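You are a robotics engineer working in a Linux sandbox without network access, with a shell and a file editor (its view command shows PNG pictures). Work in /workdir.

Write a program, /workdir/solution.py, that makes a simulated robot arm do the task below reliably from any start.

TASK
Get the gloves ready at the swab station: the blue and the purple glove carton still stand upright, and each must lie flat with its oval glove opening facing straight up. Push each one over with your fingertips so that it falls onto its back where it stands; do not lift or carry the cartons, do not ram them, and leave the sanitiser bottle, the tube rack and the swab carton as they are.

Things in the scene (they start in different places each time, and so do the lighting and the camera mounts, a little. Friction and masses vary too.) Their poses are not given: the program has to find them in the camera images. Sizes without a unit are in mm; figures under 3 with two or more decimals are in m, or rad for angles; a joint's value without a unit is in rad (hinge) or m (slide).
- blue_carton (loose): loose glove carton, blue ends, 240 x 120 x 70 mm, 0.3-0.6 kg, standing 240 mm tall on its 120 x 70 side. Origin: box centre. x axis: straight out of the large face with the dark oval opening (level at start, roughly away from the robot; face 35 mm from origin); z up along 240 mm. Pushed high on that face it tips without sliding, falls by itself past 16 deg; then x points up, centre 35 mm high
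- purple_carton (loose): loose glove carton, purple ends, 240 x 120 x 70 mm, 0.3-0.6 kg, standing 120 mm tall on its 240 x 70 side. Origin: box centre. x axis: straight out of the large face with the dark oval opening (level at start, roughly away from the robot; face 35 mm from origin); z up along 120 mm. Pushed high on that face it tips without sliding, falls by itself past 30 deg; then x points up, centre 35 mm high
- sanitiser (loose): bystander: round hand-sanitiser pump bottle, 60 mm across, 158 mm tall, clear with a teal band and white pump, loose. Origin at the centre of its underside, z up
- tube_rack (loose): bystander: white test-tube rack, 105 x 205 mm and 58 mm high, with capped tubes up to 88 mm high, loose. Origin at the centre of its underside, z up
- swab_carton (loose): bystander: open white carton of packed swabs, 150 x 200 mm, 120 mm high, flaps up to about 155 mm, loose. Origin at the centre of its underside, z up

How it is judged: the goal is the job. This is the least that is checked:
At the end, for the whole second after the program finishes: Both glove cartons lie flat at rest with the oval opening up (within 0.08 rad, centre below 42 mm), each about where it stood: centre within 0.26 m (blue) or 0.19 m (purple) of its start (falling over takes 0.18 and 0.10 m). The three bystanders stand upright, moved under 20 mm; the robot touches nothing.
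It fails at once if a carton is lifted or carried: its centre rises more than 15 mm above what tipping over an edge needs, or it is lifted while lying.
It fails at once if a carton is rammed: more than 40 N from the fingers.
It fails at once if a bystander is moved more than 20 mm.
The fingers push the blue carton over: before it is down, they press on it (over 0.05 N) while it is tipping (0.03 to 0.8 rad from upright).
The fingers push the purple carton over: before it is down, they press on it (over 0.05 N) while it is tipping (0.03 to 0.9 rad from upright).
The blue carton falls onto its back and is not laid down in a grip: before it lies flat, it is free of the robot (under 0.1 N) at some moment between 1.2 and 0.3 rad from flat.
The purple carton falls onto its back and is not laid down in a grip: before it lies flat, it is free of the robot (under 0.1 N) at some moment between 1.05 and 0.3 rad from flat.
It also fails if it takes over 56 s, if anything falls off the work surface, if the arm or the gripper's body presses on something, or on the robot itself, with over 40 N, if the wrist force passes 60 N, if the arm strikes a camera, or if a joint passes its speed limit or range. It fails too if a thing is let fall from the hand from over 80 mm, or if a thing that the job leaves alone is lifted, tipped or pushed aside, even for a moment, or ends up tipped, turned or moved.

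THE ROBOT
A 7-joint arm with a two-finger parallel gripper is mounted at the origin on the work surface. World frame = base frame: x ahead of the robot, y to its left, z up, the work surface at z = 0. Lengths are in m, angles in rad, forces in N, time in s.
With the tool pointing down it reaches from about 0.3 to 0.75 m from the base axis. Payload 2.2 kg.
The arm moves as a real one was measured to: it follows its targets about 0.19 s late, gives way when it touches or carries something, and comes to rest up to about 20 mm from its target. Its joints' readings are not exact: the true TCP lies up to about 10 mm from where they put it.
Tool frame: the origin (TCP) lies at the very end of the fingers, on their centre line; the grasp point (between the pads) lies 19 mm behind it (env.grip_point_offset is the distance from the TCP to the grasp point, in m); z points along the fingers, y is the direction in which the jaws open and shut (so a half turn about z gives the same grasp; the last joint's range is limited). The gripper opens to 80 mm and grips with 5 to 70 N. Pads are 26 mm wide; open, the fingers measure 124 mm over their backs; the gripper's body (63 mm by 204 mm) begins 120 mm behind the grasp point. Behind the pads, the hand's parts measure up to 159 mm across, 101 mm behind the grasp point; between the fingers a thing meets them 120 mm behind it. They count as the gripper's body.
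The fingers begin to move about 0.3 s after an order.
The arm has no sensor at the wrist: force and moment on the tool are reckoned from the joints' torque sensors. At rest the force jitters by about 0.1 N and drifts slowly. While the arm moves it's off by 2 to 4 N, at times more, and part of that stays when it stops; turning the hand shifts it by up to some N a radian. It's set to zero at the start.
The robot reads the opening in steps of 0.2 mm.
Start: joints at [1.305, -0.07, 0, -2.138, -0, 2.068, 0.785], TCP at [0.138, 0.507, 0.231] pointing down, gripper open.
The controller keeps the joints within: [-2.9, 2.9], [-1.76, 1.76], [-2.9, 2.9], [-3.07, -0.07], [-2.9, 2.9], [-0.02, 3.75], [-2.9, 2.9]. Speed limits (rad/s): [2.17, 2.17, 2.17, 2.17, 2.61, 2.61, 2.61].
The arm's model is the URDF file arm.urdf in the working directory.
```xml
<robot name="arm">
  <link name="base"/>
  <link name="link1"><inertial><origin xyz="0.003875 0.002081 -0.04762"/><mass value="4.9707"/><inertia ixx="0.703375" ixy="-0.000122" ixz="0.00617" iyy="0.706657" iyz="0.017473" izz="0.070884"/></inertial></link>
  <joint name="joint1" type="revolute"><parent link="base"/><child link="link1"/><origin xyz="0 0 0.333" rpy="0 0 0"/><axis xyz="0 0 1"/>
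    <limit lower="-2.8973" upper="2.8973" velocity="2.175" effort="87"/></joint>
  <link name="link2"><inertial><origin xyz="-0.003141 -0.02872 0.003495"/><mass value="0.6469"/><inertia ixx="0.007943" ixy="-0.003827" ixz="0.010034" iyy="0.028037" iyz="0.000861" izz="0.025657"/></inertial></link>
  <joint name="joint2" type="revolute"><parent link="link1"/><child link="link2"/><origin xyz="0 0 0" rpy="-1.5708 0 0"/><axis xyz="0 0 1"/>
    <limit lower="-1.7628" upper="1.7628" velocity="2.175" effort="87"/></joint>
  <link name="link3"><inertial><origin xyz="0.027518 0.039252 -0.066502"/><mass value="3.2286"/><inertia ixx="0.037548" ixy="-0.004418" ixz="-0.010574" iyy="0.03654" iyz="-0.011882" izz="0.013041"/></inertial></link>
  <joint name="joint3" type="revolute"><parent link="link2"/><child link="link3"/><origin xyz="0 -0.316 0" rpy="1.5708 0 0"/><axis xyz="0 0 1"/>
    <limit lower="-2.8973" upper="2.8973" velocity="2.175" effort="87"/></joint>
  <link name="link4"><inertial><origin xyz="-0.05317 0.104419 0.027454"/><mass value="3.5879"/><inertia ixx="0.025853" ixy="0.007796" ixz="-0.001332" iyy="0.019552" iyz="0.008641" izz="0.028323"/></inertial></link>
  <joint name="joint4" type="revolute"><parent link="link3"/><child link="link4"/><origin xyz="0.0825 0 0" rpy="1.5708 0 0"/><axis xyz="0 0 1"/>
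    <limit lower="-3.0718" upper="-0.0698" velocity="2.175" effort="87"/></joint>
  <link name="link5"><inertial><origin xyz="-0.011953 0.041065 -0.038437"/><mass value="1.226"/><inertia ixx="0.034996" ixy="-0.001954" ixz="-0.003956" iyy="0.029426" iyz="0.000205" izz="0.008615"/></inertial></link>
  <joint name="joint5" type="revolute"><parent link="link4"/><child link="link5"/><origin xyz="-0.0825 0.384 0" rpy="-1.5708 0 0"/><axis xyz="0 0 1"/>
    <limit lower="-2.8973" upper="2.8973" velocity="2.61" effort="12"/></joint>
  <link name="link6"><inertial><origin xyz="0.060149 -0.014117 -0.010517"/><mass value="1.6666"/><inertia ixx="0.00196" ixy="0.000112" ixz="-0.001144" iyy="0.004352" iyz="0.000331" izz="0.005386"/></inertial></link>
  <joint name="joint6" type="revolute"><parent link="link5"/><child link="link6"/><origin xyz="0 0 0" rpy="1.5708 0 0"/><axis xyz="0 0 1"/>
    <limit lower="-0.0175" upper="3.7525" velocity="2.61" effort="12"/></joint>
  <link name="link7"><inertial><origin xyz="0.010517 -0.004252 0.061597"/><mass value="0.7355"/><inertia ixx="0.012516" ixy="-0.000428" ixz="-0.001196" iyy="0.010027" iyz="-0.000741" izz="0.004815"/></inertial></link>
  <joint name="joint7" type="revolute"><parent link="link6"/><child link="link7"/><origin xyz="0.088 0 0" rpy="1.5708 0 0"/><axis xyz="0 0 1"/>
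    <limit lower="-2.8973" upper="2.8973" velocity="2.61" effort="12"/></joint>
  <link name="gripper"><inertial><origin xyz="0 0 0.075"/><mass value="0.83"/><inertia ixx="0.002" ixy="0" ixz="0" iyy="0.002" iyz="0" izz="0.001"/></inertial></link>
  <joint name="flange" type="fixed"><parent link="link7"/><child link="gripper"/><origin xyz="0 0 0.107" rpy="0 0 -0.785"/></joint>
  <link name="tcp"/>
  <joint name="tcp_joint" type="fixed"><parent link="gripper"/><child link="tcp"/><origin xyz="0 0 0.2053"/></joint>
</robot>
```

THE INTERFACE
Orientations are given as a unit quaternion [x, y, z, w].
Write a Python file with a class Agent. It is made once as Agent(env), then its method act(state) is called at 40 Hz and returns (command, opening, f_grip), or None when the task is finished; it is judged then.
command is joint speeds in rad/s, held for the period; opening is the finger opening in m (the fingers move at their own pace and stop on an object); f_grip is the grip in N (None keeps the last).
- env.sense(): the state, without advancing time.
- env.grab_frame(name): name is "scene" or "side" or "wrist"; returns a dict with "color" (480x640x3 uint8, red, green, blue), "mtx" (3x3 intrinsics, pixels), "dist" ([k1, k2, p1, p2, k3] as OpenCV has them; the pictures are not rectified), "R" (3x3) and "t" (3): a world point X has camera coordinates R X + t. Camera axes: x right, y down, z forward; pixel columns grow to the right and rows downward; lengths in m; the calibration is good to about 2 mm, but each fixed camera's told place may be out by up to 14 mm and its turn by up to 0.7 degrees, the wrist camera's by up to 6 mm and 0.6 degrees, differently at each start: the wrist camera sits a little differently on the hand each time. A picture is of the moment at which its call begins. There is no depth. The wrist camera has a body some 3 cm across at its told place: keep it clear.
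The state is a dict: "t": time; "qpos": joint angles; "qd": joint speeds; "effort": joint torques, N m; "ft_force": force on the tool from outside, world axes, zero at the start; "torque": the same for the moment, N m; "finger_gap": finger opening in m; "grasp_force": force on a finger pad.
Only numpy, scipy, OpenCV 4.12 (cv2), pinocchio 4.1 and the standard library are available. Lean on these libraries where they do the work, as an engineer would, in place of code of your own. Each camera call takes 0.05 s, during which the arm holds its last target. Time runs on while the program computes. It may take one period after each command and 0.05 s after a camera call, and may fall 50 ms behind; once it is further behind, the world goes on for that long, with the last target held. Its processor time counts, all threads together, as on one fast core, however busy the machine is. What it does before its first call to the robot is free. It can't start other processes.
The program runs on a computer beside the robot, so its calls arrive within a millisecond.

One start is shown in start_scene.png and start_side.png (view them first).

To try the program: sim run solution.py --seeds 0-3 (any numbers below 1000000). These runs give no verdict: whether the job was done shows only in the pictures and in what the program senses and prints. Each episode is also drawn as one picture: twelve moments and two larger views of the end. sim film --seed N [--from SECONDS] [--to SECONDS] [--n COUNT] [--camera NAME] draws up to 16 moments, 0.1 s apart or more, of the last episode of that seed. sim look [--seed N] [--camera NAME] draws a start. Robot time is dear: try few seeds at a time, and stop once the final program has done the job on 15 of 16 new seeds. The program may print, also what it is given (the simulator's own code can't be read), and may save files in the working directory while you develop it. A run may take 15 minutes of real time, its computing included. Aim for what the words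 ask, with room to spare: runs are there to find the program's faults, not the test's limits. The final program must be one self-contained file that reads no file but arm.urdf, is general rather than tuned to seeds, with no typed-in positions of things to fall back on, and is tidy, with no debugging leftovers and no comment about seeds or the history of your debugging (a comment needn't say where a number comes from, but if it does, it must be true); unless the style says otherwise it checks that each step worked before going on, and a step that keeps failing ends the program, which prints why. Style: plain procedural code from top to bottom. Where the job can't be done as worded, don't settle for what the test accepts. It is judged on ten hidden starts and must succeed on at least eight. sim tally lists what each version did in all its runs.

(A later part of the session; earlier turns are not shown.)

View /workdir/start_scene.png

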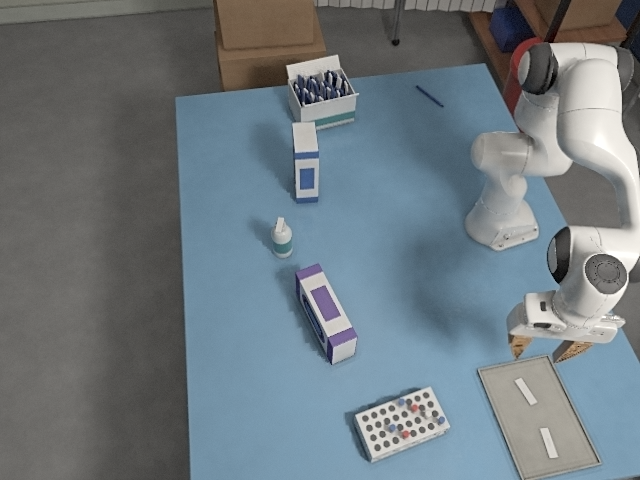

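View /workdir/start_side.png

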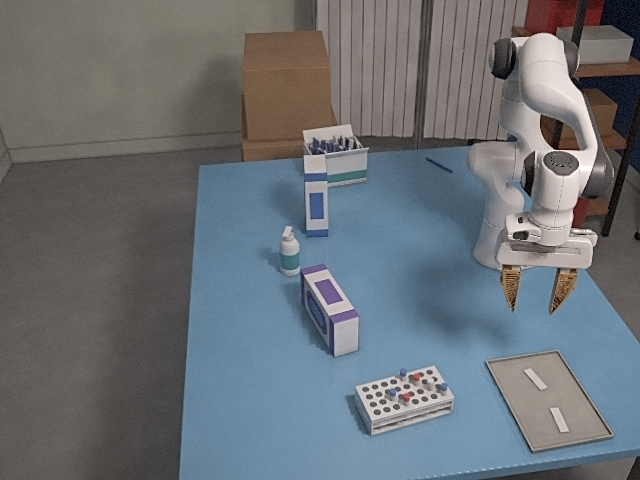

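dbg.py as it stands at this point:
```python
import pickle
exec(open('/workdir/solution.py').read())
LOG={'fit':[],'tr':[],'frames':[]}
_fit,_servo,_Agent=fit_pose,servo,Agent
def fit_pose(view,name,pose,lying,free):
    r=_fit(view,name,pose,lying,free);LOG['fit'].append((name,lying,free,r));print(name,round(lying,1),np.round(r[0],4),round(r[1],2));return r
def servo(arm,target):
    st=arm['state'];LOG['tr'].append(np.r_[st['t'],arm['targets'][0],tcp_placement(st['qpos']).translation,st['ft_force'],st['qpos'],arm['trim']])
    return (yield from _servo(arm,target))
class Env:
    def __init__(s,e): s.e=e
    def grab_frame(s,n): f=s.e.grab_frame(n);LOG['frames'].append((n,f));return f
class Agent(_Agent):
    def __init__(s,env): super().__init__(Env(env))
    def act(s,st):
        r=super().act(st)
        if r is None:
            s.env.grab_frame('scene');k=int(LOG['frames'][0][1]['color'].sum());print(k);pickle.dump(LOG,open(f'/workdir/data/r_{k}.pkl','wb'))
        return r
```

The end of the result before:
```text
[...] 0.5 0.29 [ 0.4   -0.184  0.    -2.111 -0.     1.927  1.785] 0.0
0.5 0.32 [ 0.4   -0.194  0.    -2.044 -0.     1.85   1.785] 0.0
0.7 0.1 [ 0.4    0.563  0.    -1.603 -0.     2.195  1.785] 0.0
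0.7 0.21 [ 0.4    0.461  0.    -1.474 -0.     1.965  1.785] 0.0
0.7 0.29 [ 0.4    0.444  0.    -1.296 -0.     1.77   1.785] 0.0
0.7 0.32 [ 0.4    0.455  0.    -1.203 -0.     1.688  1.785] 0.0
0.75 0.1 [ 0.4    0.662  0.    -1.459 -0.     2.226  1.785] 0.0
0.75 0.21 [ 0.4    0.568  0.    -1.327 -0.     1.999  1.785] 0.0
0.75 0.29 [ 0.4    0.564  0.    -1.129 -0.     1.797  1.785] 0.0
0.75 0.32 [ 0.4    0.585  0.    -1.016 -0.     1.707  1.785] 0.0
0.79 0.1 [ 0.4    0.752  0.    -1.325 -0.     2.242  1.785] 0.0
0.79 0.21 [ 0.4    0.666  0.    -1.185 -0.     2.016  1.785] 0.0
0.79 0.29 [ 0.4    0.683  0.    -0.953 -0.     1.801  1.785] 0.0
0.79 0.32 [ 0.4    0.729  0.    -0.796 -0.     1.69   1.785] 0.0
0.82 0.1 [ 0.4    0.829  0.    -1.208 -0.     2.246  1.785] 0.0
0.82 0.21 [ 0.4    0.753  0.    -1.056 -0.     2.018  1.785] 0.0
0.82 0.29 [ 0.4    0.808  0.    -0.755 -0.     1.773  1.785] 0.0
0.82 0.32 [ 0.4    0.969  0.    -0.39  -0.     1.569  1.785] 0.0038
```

```bash
cd /workdir; mkdir -p old; mv data/r_* old/; sim run dbg.py --seeds 100-105
cat > ev.py <<'E'
import pickle,glob,os,sys,cv2,numpy as np
I=[]
for f in sorted(glob.glob('data/r_*'),key=os.path.getmtime)[int(sys.argv[1]):]:
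    L=pickle.load(open(f,'rb'));a=L['frames'][0][1]['color'];b=L['frames'][-1][1]['color']
    F=[x for x in L['fit'] if x[2] and x[1]<=0];T=np.array(L['tr'])
    o=[]
    for u,l in zip(F[::2],F[1::2]):
        p,q=u[3][0],l[3][0];o.append(f"{u[0]} r {np.hypot(*p[:2]):.2f} moved {1000*np.linalg.norm(p[:2]-q[:2]):.0f} turn {q[3]-p[3]:.2f} m {u[3][1]:.2f}/{l[3][1]:.2f}")
    print(f[7:-4],o,'maxerr',np.linalg.norm(T[:,5:8]-T[:,1:4],axis=1).max().round(3))
    g=lambda x:cv2.cvtColor(x,cv2.COLOR_RGB2GRAY)
    I.append(np.vstack([b[30:,190:500,::-1],np.dstack([g(a),g(a),g(b)])[30:,190:500]]))
cv2.imwrite('m.png',np.hstack(I))
E
python3 ev.py 0
```

View /workdir/m.png

```text
seed 100: ran (31.51 s, 3.71 s of it while the program computed)
  peaks (forces smoothed over 0.04 s; joint_speed as a share of its limit): {'wrist_N': 1.75, 'joint_speed': 0.53}
  printed:
    blue 0.0 [ 0.5858  0.2329  0.12   -0.4409] 0.88
    purple 0.0 [ 0.6    -0.2382  0.06    0.5609] 0.89
    blue 0.0 [ 0.5895  0.2302  0.1178 -0.4603] 0.91
    blue -1.6 [ 0.4572  0.2978  0.034  -0.4587] 0.95
    blue 1.6 [ 0.4575  0.2972  0.038  -0.4577] 0.72
    The blue carton lies with its opening up.
    purple 0.0 [ 0.6011 -0.2423  0.0624  0.5729] 0.96
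    purple -1.6 [ 0.5178 -0.2952  0.0364  0.5752] 0.96
    purple 1.6 [ 0.5184 -0.295   0.0383  0.5762] 0.58
    The purple carton lies with its opening up.
    104236536
seed 101: ran (32.89 s, 3.72 s of it while the program computed)
  peaks (forces smoothed over 0.04 s; joint_speed as a share of its limit): {'wrist_N': 1.51, 'joint_speed': 0.49}
  printed:
    blue 0.0 [ 0.5246 -0.2061  0.12    0.0507] 0.87
    purple 0.0 [ 0.612   0.225   0.06   -0.1819] 0.95
    blue 0.0 [ 0.5074 -0.2187  0.1174  0.096 ] 0.86
    blue -1.6 [ 0.3523 -0.2336  0.037   0.1026] 0.95
    blue 1.6 [ 0.3527 -0.2328  0.0417  0.1024] 0.72
    The blue carton lies with its opening up.
    purple 0.0 [ 0.6058  0.212   0.065  -0.1797] 0.96
    purple -1.6 [ 0.5118  0.2313  0.0382 -0.1756] 0.95
    purple 1.6 [ 0.513   0.231   0.0397 -0.175 ] 0.56
    The purple carton lies with its opening up.
    109215339
seed 102: ran (32.88 s, 4.36 s of it while the program computed)
  peaks (forces smoothed over 0.04 s; joint_speed as a share of its limit): {'wrist_N': 1.57, 'joint_speed': 0.42}
  printed:
    blue 0.0 [ 0.4917  0.2468  0.12   -0.227 ] 0.93
    purple 0.0 [ 0.566  -0.2178  0.06    0.0602] 0.86
    blue 0.0 [ 0.5041  0.2286  0.1125 -0.1931] 0.94
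    blue -1.6 [ 0.3568  0.2593  0.0301 -0.1947] 0.96
    blue 1.6 [ 0.3572  0.2598  0.034  -0.1937] 0.7
    The blue carton lies with its opening up.
    purple 0.0 [ 0.5678 -0.248   0.0583  0.0976] 0.97
    purple -1.6 [ 0.468  -0.2571  0.0302  0.0999] 0.94
    purple 1.6 [ 0.4687 -0.2573  0.0324  0.1009] 0.59
    The purple carton lies with its opening up.
    109537949
seed 103: ran (32.77 s, 3.84 s of it while the program computed)
  peaks (forces smoothed over 0.04 s; joint_speed as a share of its limit): {'wrist_N': 1.69, 'joint_speed': 0.48}
  printed:
    blue 0.0 [ 0.5908 -0.2694  0.12    0.332 ] 0.9
    purple 0.0 [0.5173 0.2037 0.06   0.2278] 0.96
    blue 0.0 [ 0.5838 -0.2756  0.1145  0.358 ] 0.9
    blue -1.6 [ 0.4362 -0.3319  0.0359  0.3621] 0.95
    blue 1.6 [ 0.4367 -0.3325  0.0402  0.3625] 0.74
    The blue carton lies with its opening up.
    purple 0.0 [0.5214 0.2005 0.0618 0.2305] 0.97
    purple -1.6 [0.4275 0.179  0.0353 0.2328] 0.95
    purple 1.6 [0.4284 0.179  0.0372 0.2335] 0.6
    The purple carton lies with its opening up.
    109274170
seed 104: ran (32.12 s, 3.69 s of it while the program computed)
  peaks (forces smoothed over 0.04 s; joint_speed as a share of its limit): {'wrist_N': 1.7, 'joint_speed': 0.4}
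  printed:
    blue 0.0 [ 0.5905  0.2415  0.12   -0.339 ] 0.84
    purple 0.0 [ 0.525  -0.2246  0.06   -0.1239] 0.89
    blue 0.0 [ 0.591   0.2365  0.1182 -0.3724] 0.91
    blue -1.6 [ 0.4525  0.2927  0.0359 -0.3703] 0.96
    blue 1.6 [ 0.453   0.2926  0.0408 -0.3699] 0.72
    The blue carton lies with its opening up.
    purple 0.0 [ 0.5204 -0.2277  0.063  -0.1172] 0.94
    purple -1.6 [ 0.423  -0.2158  0.0367 -0.1148] 0.93
    purple 1.6 [ 0.4238 -0.2161  0.0386 -0.1137] 0.58
    The purple carton lies with its opening up.
    112416684
seed 105: ran (31.72 s, 3.34 s of it while the program computed)
  peaks (forces smoothed over 0.04 s; joint_speed as a share of its limit): {'wrist_N': 1.51, 'joint_speed': 0.41}
  printed:
    blue 0.0 [ 0.5571  0.2582  0.12   -0.0215] 0.95
    purple 0.0 [ 0.5258 -0.262   0.06    0.0544] 0.94
    blue 0.0 [0.5678 0.2491 0.1165 0.0132] 0.93
    blue -1.6 [0.4194 0.2484 0.0359 0.0197] 0.95
    blue 1.6 [0.4199 0.2478 0.0406 0.0196] 0.7
    The blue carton lies with its opening up.
    purple 0.0 [ 0.5266 -0.2692  0.0629  0.0709] 0.98
    purple -1.6 [ 0.4287 -0.2744  0.0364  0.0719] 0.95
    purple 1.6 [ 0.4292 -0.2747  0.0385  0.072 ] 0.57
    The purple carton lies with its opening up.
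    114414482
seed 100 drawn, picture: /workdir/pics/film_22_100.png
seed 101 drawn, picture: /workdir/pics/film_22_101.png
seed 102 drawn, picture: /workdir/pics/film_22_102.png
seed 103 drawn, picture: /workdir/pics/film_22_103.png
seed 104 drawn, picture: /workdir/pics/film_22_104.png
seed 105 drawn, picture: /workdir/pics/film_22_105.png
6 run
109537949 ['blue r 0.55 moved 150 turn -0.00 m 0.94/0.96', 'purple r 0.62 moved 100 turn 0.00 m 0.97/0.94'] maxerr 0.018
109274170 ['blue r 0.65 moved 158 turn 0.00 m 0.90/0.95', 'purple r 0.56 moved 96 turn 0.00 m 0.97/0.95'] maxerr 0.018
109215339 ['blue r 0.55 moved 156 turn 0.01 m 0.86/0.95', 'purple r 0.64 moved 96 turn 0.00 m 0.96/0.95'] maxerr 0.02
104236536 ['blue r 0.63 moved 149 turn 0.00 m 0.91/0.95', 'purple r 0.65 moved 99 turn 0.00 m 0.96/0.96'] maxerr 0.018
112416684 ['blue r 0.64 moved 150 turn 0.00 m 0.91/0.96', 'purple r 0.57 moved 98 turn 0.00 m 0.94/0.93'] maxerr 0.018
114414482 ['blue r 0.62 moved 148 turn 0.01 m 0.93/0.95', 'purple r 0.59 moved 98 turn 0.00 m 0.98/0.95'] maxerr 0.019
```

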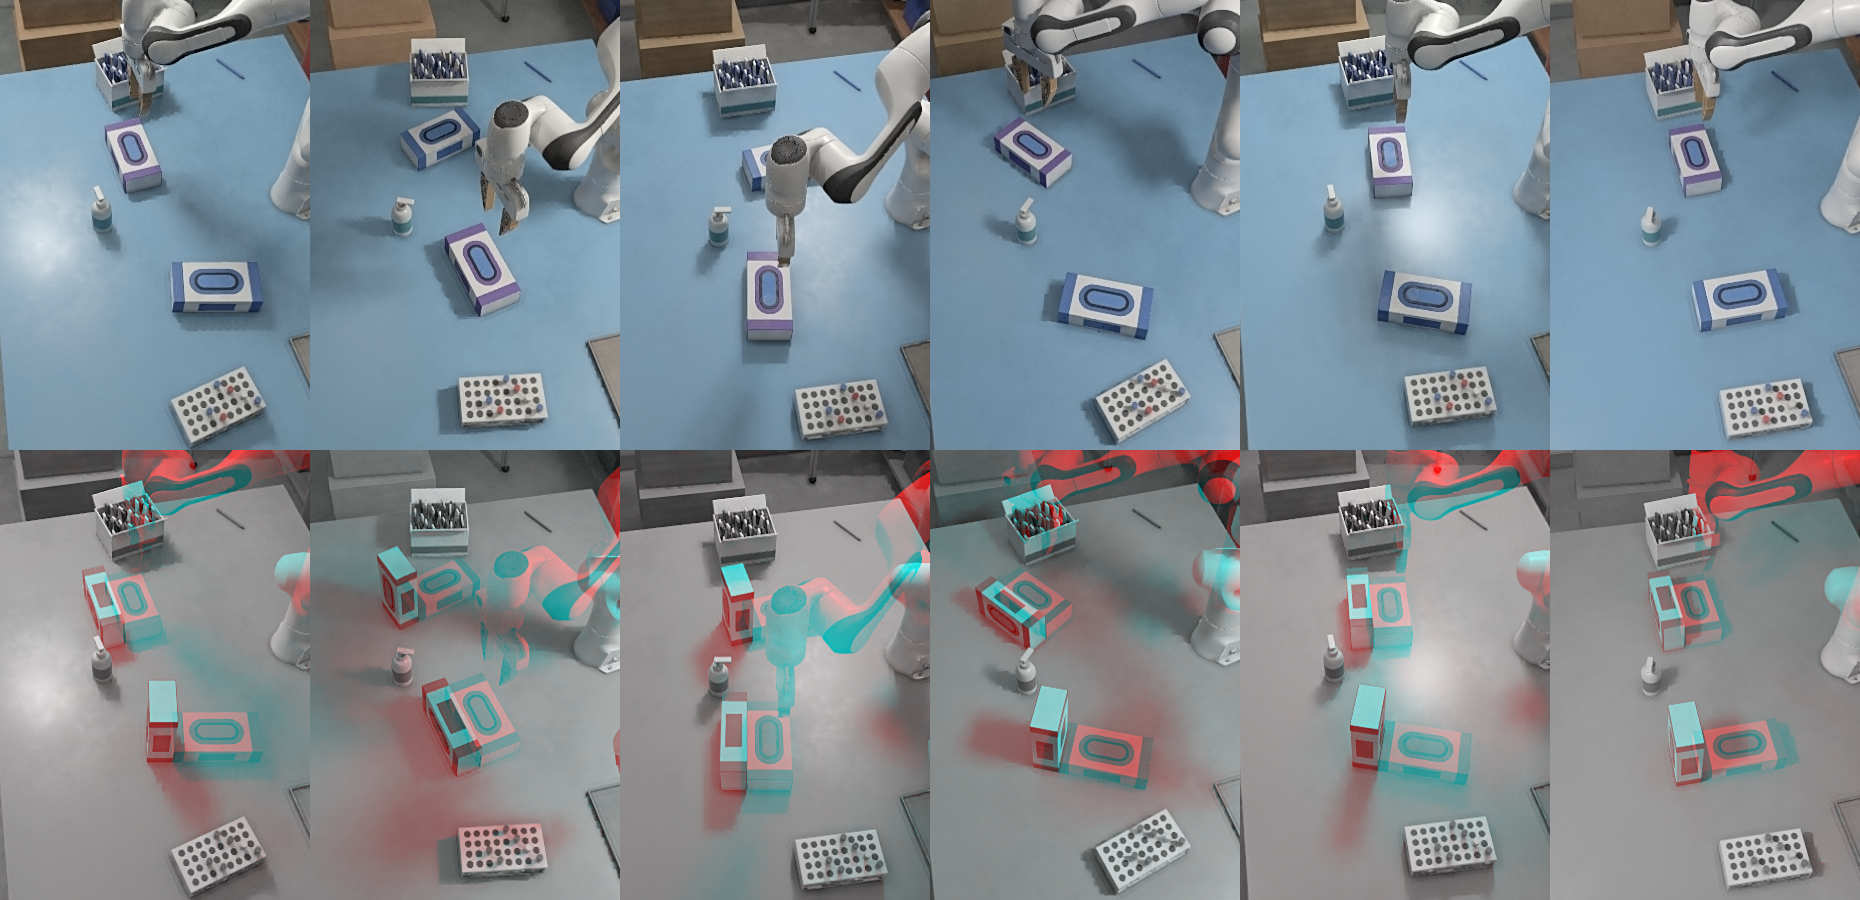

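```bash
cd /workdir; sed -n 1,50p solution.py; sed -n '/the job$/,$p' solution.py; awk 'length>110' solution.py; md5sum solution.py
```

```bash
cd /workdir; sim run solution.py --seeds 106-115
```

```text
"""Push the two glove cartons over onto their backs.

The scene camera finds each carton roughly and the wrist camera measures it from above.
The fingertips then push high on the face with the opening, along the arc on which the
carton tips, until it falls by itself. A second wrist picture confirms that it lies opening up.
"""
from collections import deque

import cv2
import numpy as np
import pinocchio as pin
from scipy.optimize import least_squares
from scipy.spatial.transform import Rotation

# Carton frame: x out of the opening, y along the 120 mm edge, z along the 240 mm edge.
HALF = np.array([0.035, 0.060, 0.120])
WHITE, TABLE, GLOVE, DARK = (198, 193, 193), (112, 140, 161), (60, 88, 132), (20, 23, 28)
CARTONS = {  # the tall one first, so that it is out of the way when the hand goes low
    "blue": {"ink": (61, 85, 125), "roll": 0.0, "height": 0.240, "push_height": 0.210},
    "purple": {"ink": (118, 100, 145), "roll": np.pi / 2, "height": 0.120, "push_height": 0.098},
}
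STANDING, ON_BACK, ON_FACE = 0.0, -np.pi / 2, np.pi / 2  # the carton's pitch
SUPERSAMPLE = 3
MIN_MATCH = 0.65  # least correlation between a picture and the drawn carton
MAX_HEIGHT_ERROR = 0.025  # a fit further off the table than this is a false one

DT = 0.025
LAG_STEPS = 8  # periods by which the arm trails its targets
TRIM_GAIN = 2.5  # 1/s, integral feedback on the TCP position
TRIM_LIMIT = 0.03
MAX_JOINT_SPEED = 1.6
MAX_FORCE_RISE = 18.0  # a guarded move stops at this change in force
TRAVEL_SPEED, APPROACH_SPEED, PUSH_SPEED = 0.25, 0.09, 0.04  # mean speeds
TRAVEL_HEIGHT = 0.32
LOOK_HEIGHT = 0.25  # lowest TCP height for a wrist picture
LOOK_OFFSETS = (-0.02, 0.01, -0.04)  # one for each attempt, so that glare falls elsewhere
OPEN, SHUT, GRIP = 0.08, 0.006, 10.0
FINGER_HALF_WIDTH = 0.013
STANDOFF = 0.03  # gap between fingers and carton on the way down
OVERTIP = 0.3  # angle by which the push goes on past the balance point
LAST_ATTEMPT_TIME = 41.0  # an attempt begun later could not be finished and checked in time

MODEL = pin.buildModelFromUrdf("arm.urdf")
DATA = MODEL.createData()
TCP = MODEL.getFrameId("tcp")


class StepFailed(Exception):
    """A step did not work; the message says why."""

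# ---------------------------------------------------------------- the job

def ahead_of(pose, distance, height):
    """The pose at that height and that far from the carton's centre on the side of its opening."""
    x, y, _, yaw = pose
    return np.array([x + distance * np.cos(yaw), y + distance * np.sin(yaw), height, yaw])


def find_standing(env, name):
    """Search the fixed cameras' pictures for the upright carton."""
    for camera in ("scene", "side", "scene"):
        view = make_view(env.grab_frame(camera))
        pose, _ = locate(view, name, standing_guesses(name), STANDING, reach=20, free_height=False)
        if pose is not None:
            return pose
    raise StepFailed(f"the {name} carton is not to be seen standing in the fixed cameras")


def look_down(env, arm, name, pose, offset):
    """Hover over the pose with the fingers open and take a wrist picture."""
    height = max(LOOK_HEIGHT, CARTONS[name]["height"] + 0.08)
    yield from rise(arm, height)
    arm["opening"] = OPEN
    yield from move(arm, [ahead_of(pose, offset, height)], TRAVEL_SPEED)
    yield from settle(arm, 0.008)
    return make_view(env.grab_frame("wrist"))


def push_over(arm, name, pose):
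    """Lower the fingers beyond the carton and tip it about its rear bottom edge."""
    height, push_height = CARTONS[name]["height"], CARTONS[name]["push_height"]
    table = pose[2] - height / 2  # as the wrist camera sees it, which cancels the arm's height error
    depth = 2 * HALF[0]
    start = HALF[0] + FINGER_HALF_WIDTH + STANDOFF

    arm["opening"] = SHUT
    yield from move(arm, [ahead_of(pose, start, table + height + 0.05)], APPROACH_SPEED)
    yield from settle(arm, 0.007)
    yield from move(arm, [ahead_of(pose, start, table + push_height)], APPROACH_SPEED, guarded=True)
    yield from settle(arm, 0.005)

    # Moving with the touched point keeps finger friction from dragging the carton along the table.
    arc = [ahead_of(pose, FINGER_HALF_WIDTH - HALF[0] + depth * np.cos(tilt) - push_height * np.sin(tilt),
                    table + depth * np.sin(tilt) + push_height * np.cos(tilt))
           for tilt in np.linspace(0, np.arctan2(depth, height) + OVERTIP, 12)]
    yield from move(arm, arc, PUSH_SPEED, guarded=True)
    yield from settle(arm, 0.008)


def check_fallen(env, arm, name, pose, offset):
    """Confirm that the carton which stood at the pose now lies behind it, opening up."""
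    fallen = ahead_of(pose, -HALF[0] - CARTONS[name]["height"] / 2, HALF[0])
    view = yield from look_down(env, arm, name, fallen, offset)
    _, opening_up = locate_near(view, name, fallen, ON_BACK)
    _, opening_down = locate_near(view, name, fallen, ON_FACE)
    if opening_up <= opening_down:
        raise StepFailed("it is not seen lying with its opening up")


def lay_flat(env, arm, name, pose):
    """Measure, push and check one carton. It is pushed only when it is seen standing."""
    yield from rise(arm, TRAVEL_HEIGHT)
    yield from move(arm, [ahead_of(pose, LOOK_OFFSETS[0], TRAVEL_HEIGHT)], TRAVEL_SPEED)
    pushed = False
    for offset in LOOK_OFFSETS:
        if arm["state"]["t"] > LAST_ATTEMPT_TIME:
            raise StepFailed(f"no time is left for the {name} carton")
        try:
            view = yield from look_down(env, arm, name, pose, offset)
            measured, _ = locate_near(view, name, pose, STANDING)
            if measured is not None:
                pose, pushed = measured, True
                yield from push_over(arm, name, pose)
            elif not pushed:
                raise StepFailed("the wrist camera does not see it standing")
            yield from check_fallen(env, arm, name, pose, offset)
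            print(f"The {name} carton lies with its opening up.")
            return
        except StepFailed as reason:
            print(f"Trouble with the {name} carton: {reason}.")
    raise StepFailed(f"every attempt at the {name} carton failed")


def job(env, state):
    """The whole task: yields a command each period and is sent the next state."""
    arm = make_arm(state)
    try:
        poses = {name: find_standing(env, name) for name in CARTONS}
        for name, pose in poses.items():
            yield from lay_flat(env, arm, name, pose)
    except StepFailed as reason:
        print(f"Stopped: {reason}.")
        yield from rise(arm, TRAVEL_HEIGHT)


class Agent:
    def __init__(self, env):
        self.env = env
        self.steps = None

    def act(self, state):
        if self.steps is None:
            self.steps = job(self.env, state)
            return next(self.steps, None)
        try:
            return self.steps.send(state)
        except StopIteration:
            return None
b84eca89de3ce248b7c03d32bb0d5ea5  solution.py
```

```text
seed 106: ran (32.34 s, 3.64 s of it while the program computed)
  peaks (forces smoothed over 0.04 s; joint_speed as a share of its limit): {'wrist_N': 1.5, 'joint_speed': 0.46}
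  printed:
    The blue carton lies with its opening up.
    The purple carton lies with its opening up.
seed 107: ran (31.25 s, 3.98 s of it while the program computed)
  peaks (forces smoothed over 0.04 s; joint_speed as a share of its limit): {'wrist_N': 2.06, 'joint_speed': 0.45}
  printed:
    The blue carton lies with its opening up.
    The purple carton lies with its opening up.
seed 108: ran (31.62 s, 3.82 s of it while the program computed)
  peaks (forces smoothed over 0.04 s; joint_speed as a share of its limit): {'wrist_N': 2.26, 'joint_speed': 0.52}
  printed:
    The blue carton lies with its opening up.
    The purple carton lies with its opening up.
seed 109: ran (33.15 s, 3.65 s of it while the program computed)
  peaks (forces smoothed over 0.04 s; joint_speed as a share of its limit): {'wrist_N': 1.51, 'joint_speed': 0.48}
  printed:
    The blue carton lies with its opening up.
    The purple carton lies with its opening up.
seed 110: ran (33.19 s, 4.09 s of it while the program computed)
  peaks (forces smoothed over 0.04 s; joint_speed as a share of its limit): {'wrist_N': 1.51, 'joint_speed': 0.5}
  printed:
    The blue carton lies with its opening up.
    The purple carton lies with its opening up.
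seed 111: ran (30.71 s, 3.28 s of it while the program computed)
  peaks (forces smoothed over 0.04 s; joint_speed as a share of its limit): {'wrist_N': 2.25, 'joint_speed': 0.46}
  printed:
    The blue carton lies with its opening up.
    The purple carton lies with its opening up.
seed 112: ran (32.1 s, 4.17 s of it while the program computed)
  peaks (forces smoothed over 0.04 s; joint_speed as a share of its limit): {'wrist_N': 1.78, 'joint_speed': 0.44}
  printed:
    The blue carton lies with its opening up.
    The purple carton lies with its opening up.
seed 113: ran (31.59 s, 3.09 s of it while the program computed)
  peaks (forces smoothed over 0.04 s; joint_speed as a share of its limit): {'wrist_N': 1.51, 'joint_speed': 0.41}
  printed:
    The blue carton lies with its opening up.
    The purple carton lies with its opening up.
seed 114: ran (33.32 s, 3.77 s of it while the program computed)
  peaks (forces smoothed over 0.04 s; joint_speed as a share of its limit): {'wrist_N': 1.53, 'joint_speed': 0.48}
  printed:
    The blue carton lies with its opening up.
    The purple carton lies with its opening up.
seed 115: ran (32.47 s, 3.4 s of it while the program computed)
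  peaks (forces smoothed over 0.04 s; joint_speed as a share of its limit): {'wrist_N': 1.68, 'joint_speed': 0.56}
  printed:
    The blue carton lies with its opening up.
    The purple carton lies with its opening up.
seed 106 drawn, picture: /workdir/pics/film_32_106.png
seed 107 drawn, picture: /workdir/pics/film_32_107.png
seed 108 drawn, picture: /workdir/pics/film_32_108.png
seed 109 drawn, picture: /workdir/pics/film_32_109.png
seed 110 drawn, picture: /workdir/pics/film_32_110.png
seed 111 drawn, picture: /workdir/pics/film_32_111.png
seed 112 drawn, picture: /workdir/pics/film_32_112.png
seed 113 drawn, picture: /workdir/pics/film_32_113.png
seed 114 drawn, picture: /workdir/pics/film_32_114.png
seed 115 drawn, picture: /workdir/pics/film_32_115.png
10 run
```

```bash
cd /workdir; python3 - <<'E'
import cv2,numpy as np
A=[];B=[]
for s in range(106,116):
    f=cv2.imread(f'pics/film_32_{s}.png');a=f[:225,:300];b=f[450:675,900:1200]
    g=lambda x:cv2.cvtColor(x,cv2.COLOR_BGR2GRAY)
    o=cv2.resize(np.dstack([g(a),g(a),g(b)])[10:,90:240],(360,516),interpolation=cv2.INTER_CUBIC)
    A.append(np.vstack([f[675+80:675+440,600+160:600+520],o]))
cv2.imwrite('m.png',np.vstack([np.hstack(A[:5]),np.hstack(A[5:])]))
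E
sim tally
```

View /workdir/m.png

```text
version 1, grab.py: 12 runs, on seeds 0-11; peak wrist force 0 N, highest fall 0 mm, largest shift of a thing to be left alone 0 mm
version 2, hover.py: 2 runs, on seeds 0-1; peak wrist force 2 N, highest fall 0 mm, largest shift of a thing to be left alone 0 mm
version 3, dbg.py: 2 runs, on seeds 0-1; peak wrist force 2 N, highest fall 45 mm, largest shift of a thing to be left alone 0 mm
version 4, dbg.py: 6 runs, on seeds 100-105; peak wrist force 2 N, highest fall 46 mm, largest shift of a thing to be left alone 0 mm
version 5, solution.py as it stands: 10 runs, on seeds 106-115; peak wrist force 2 N, highest fall 46 mm, largest shift of a thing to be left alone 0 mm
```

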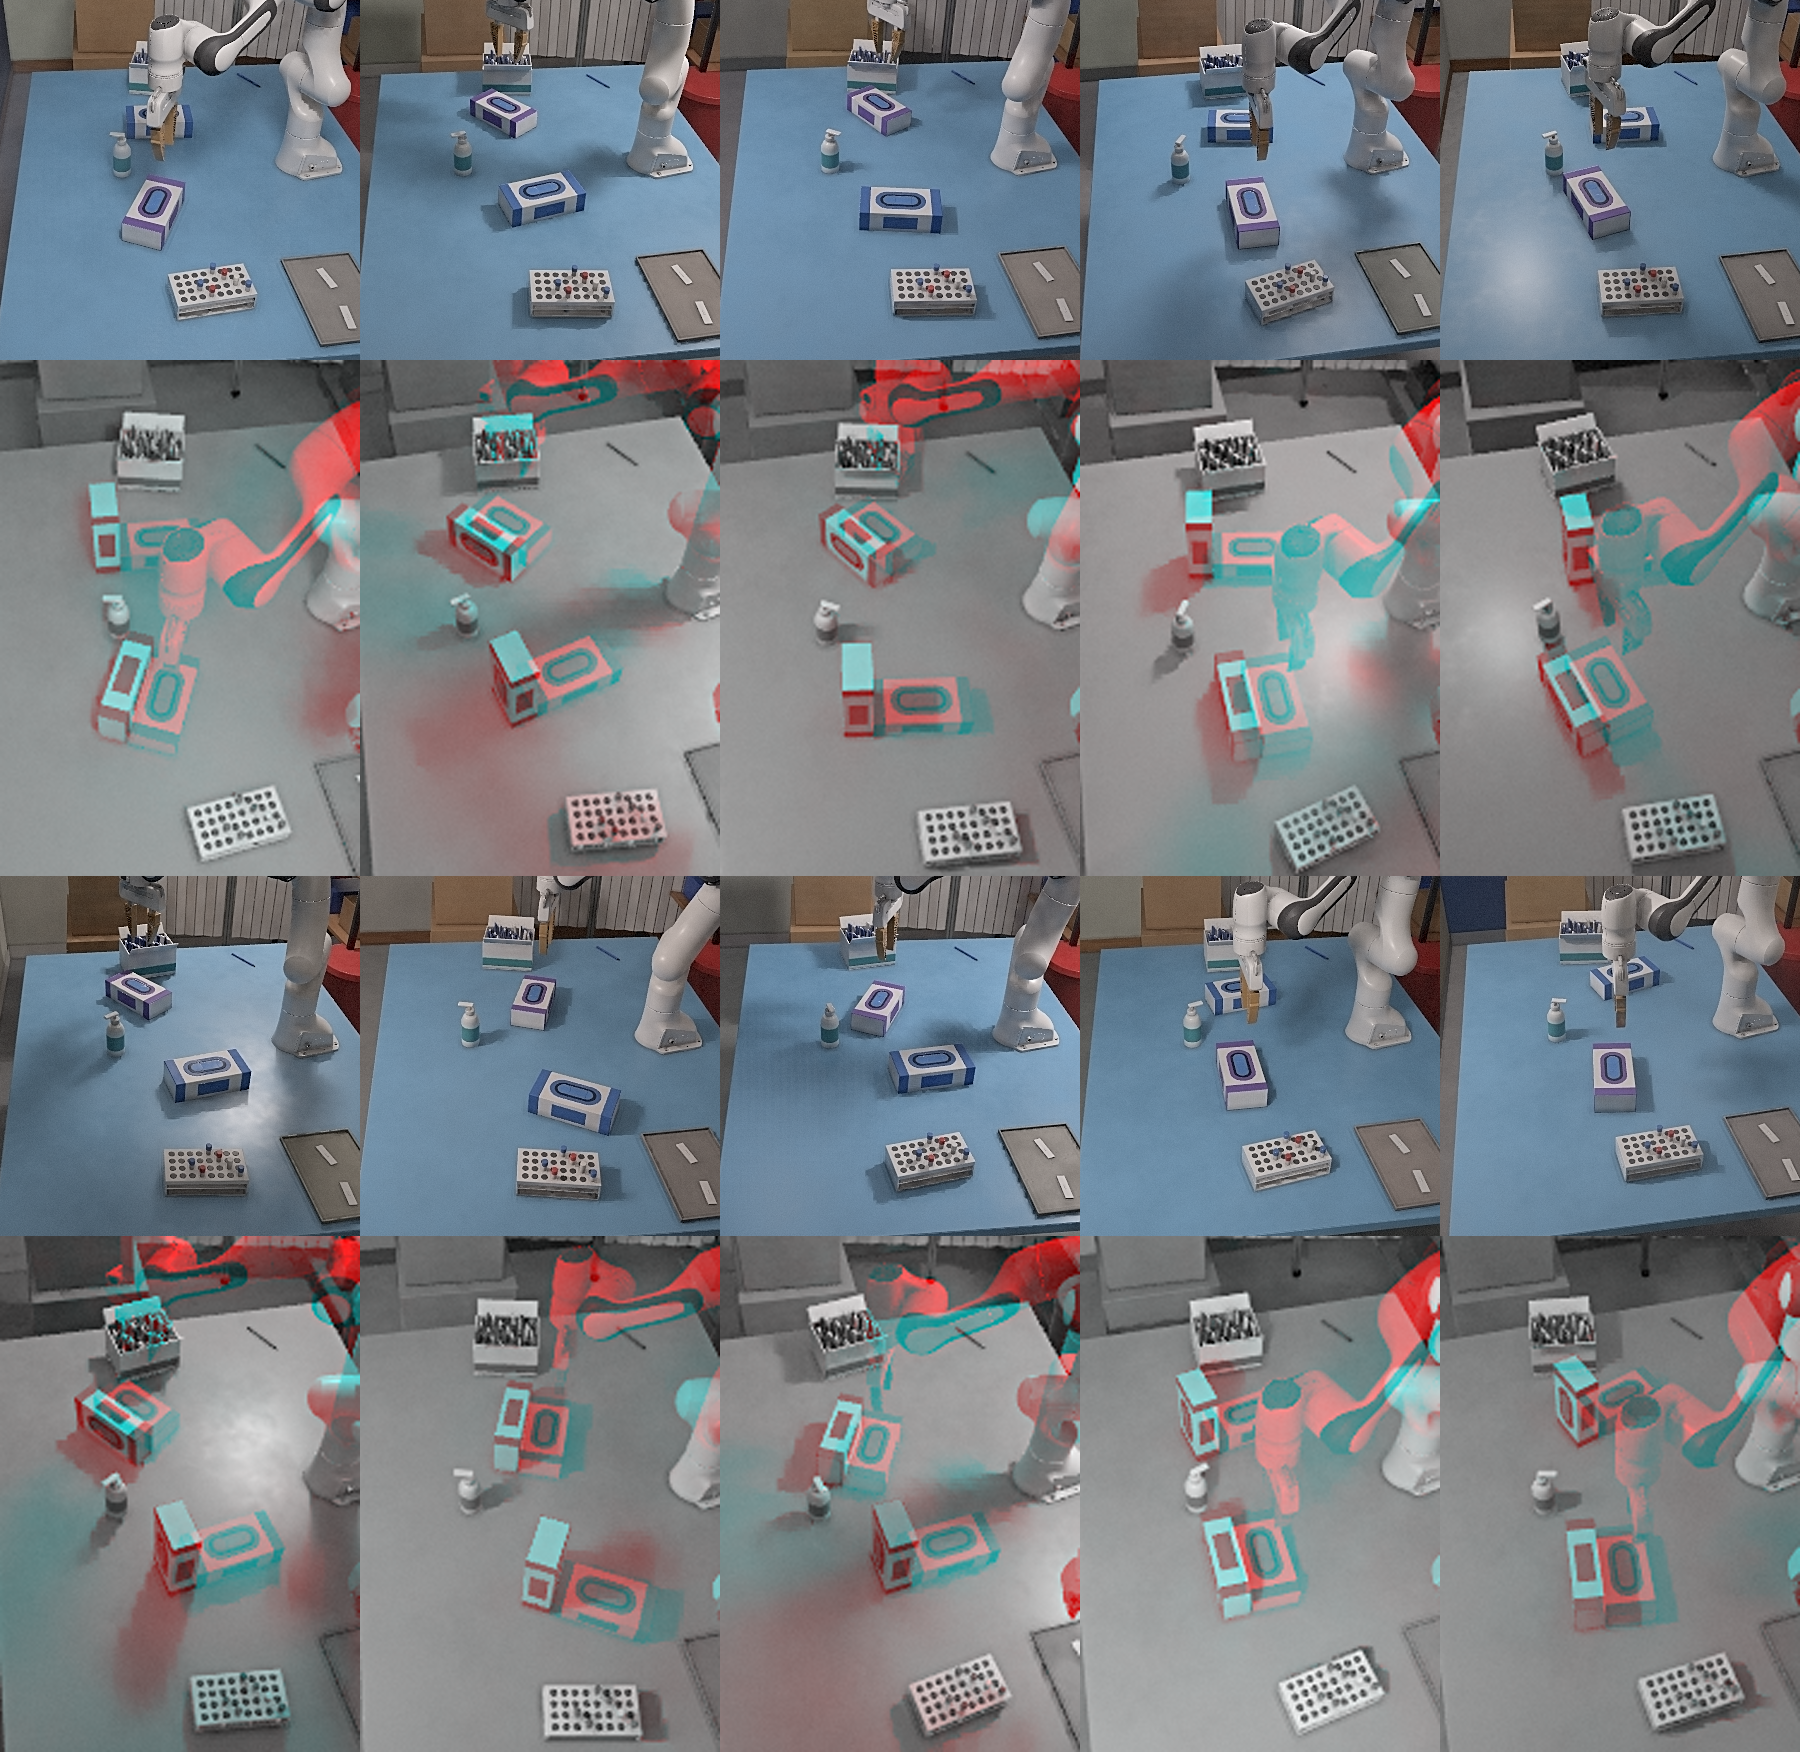

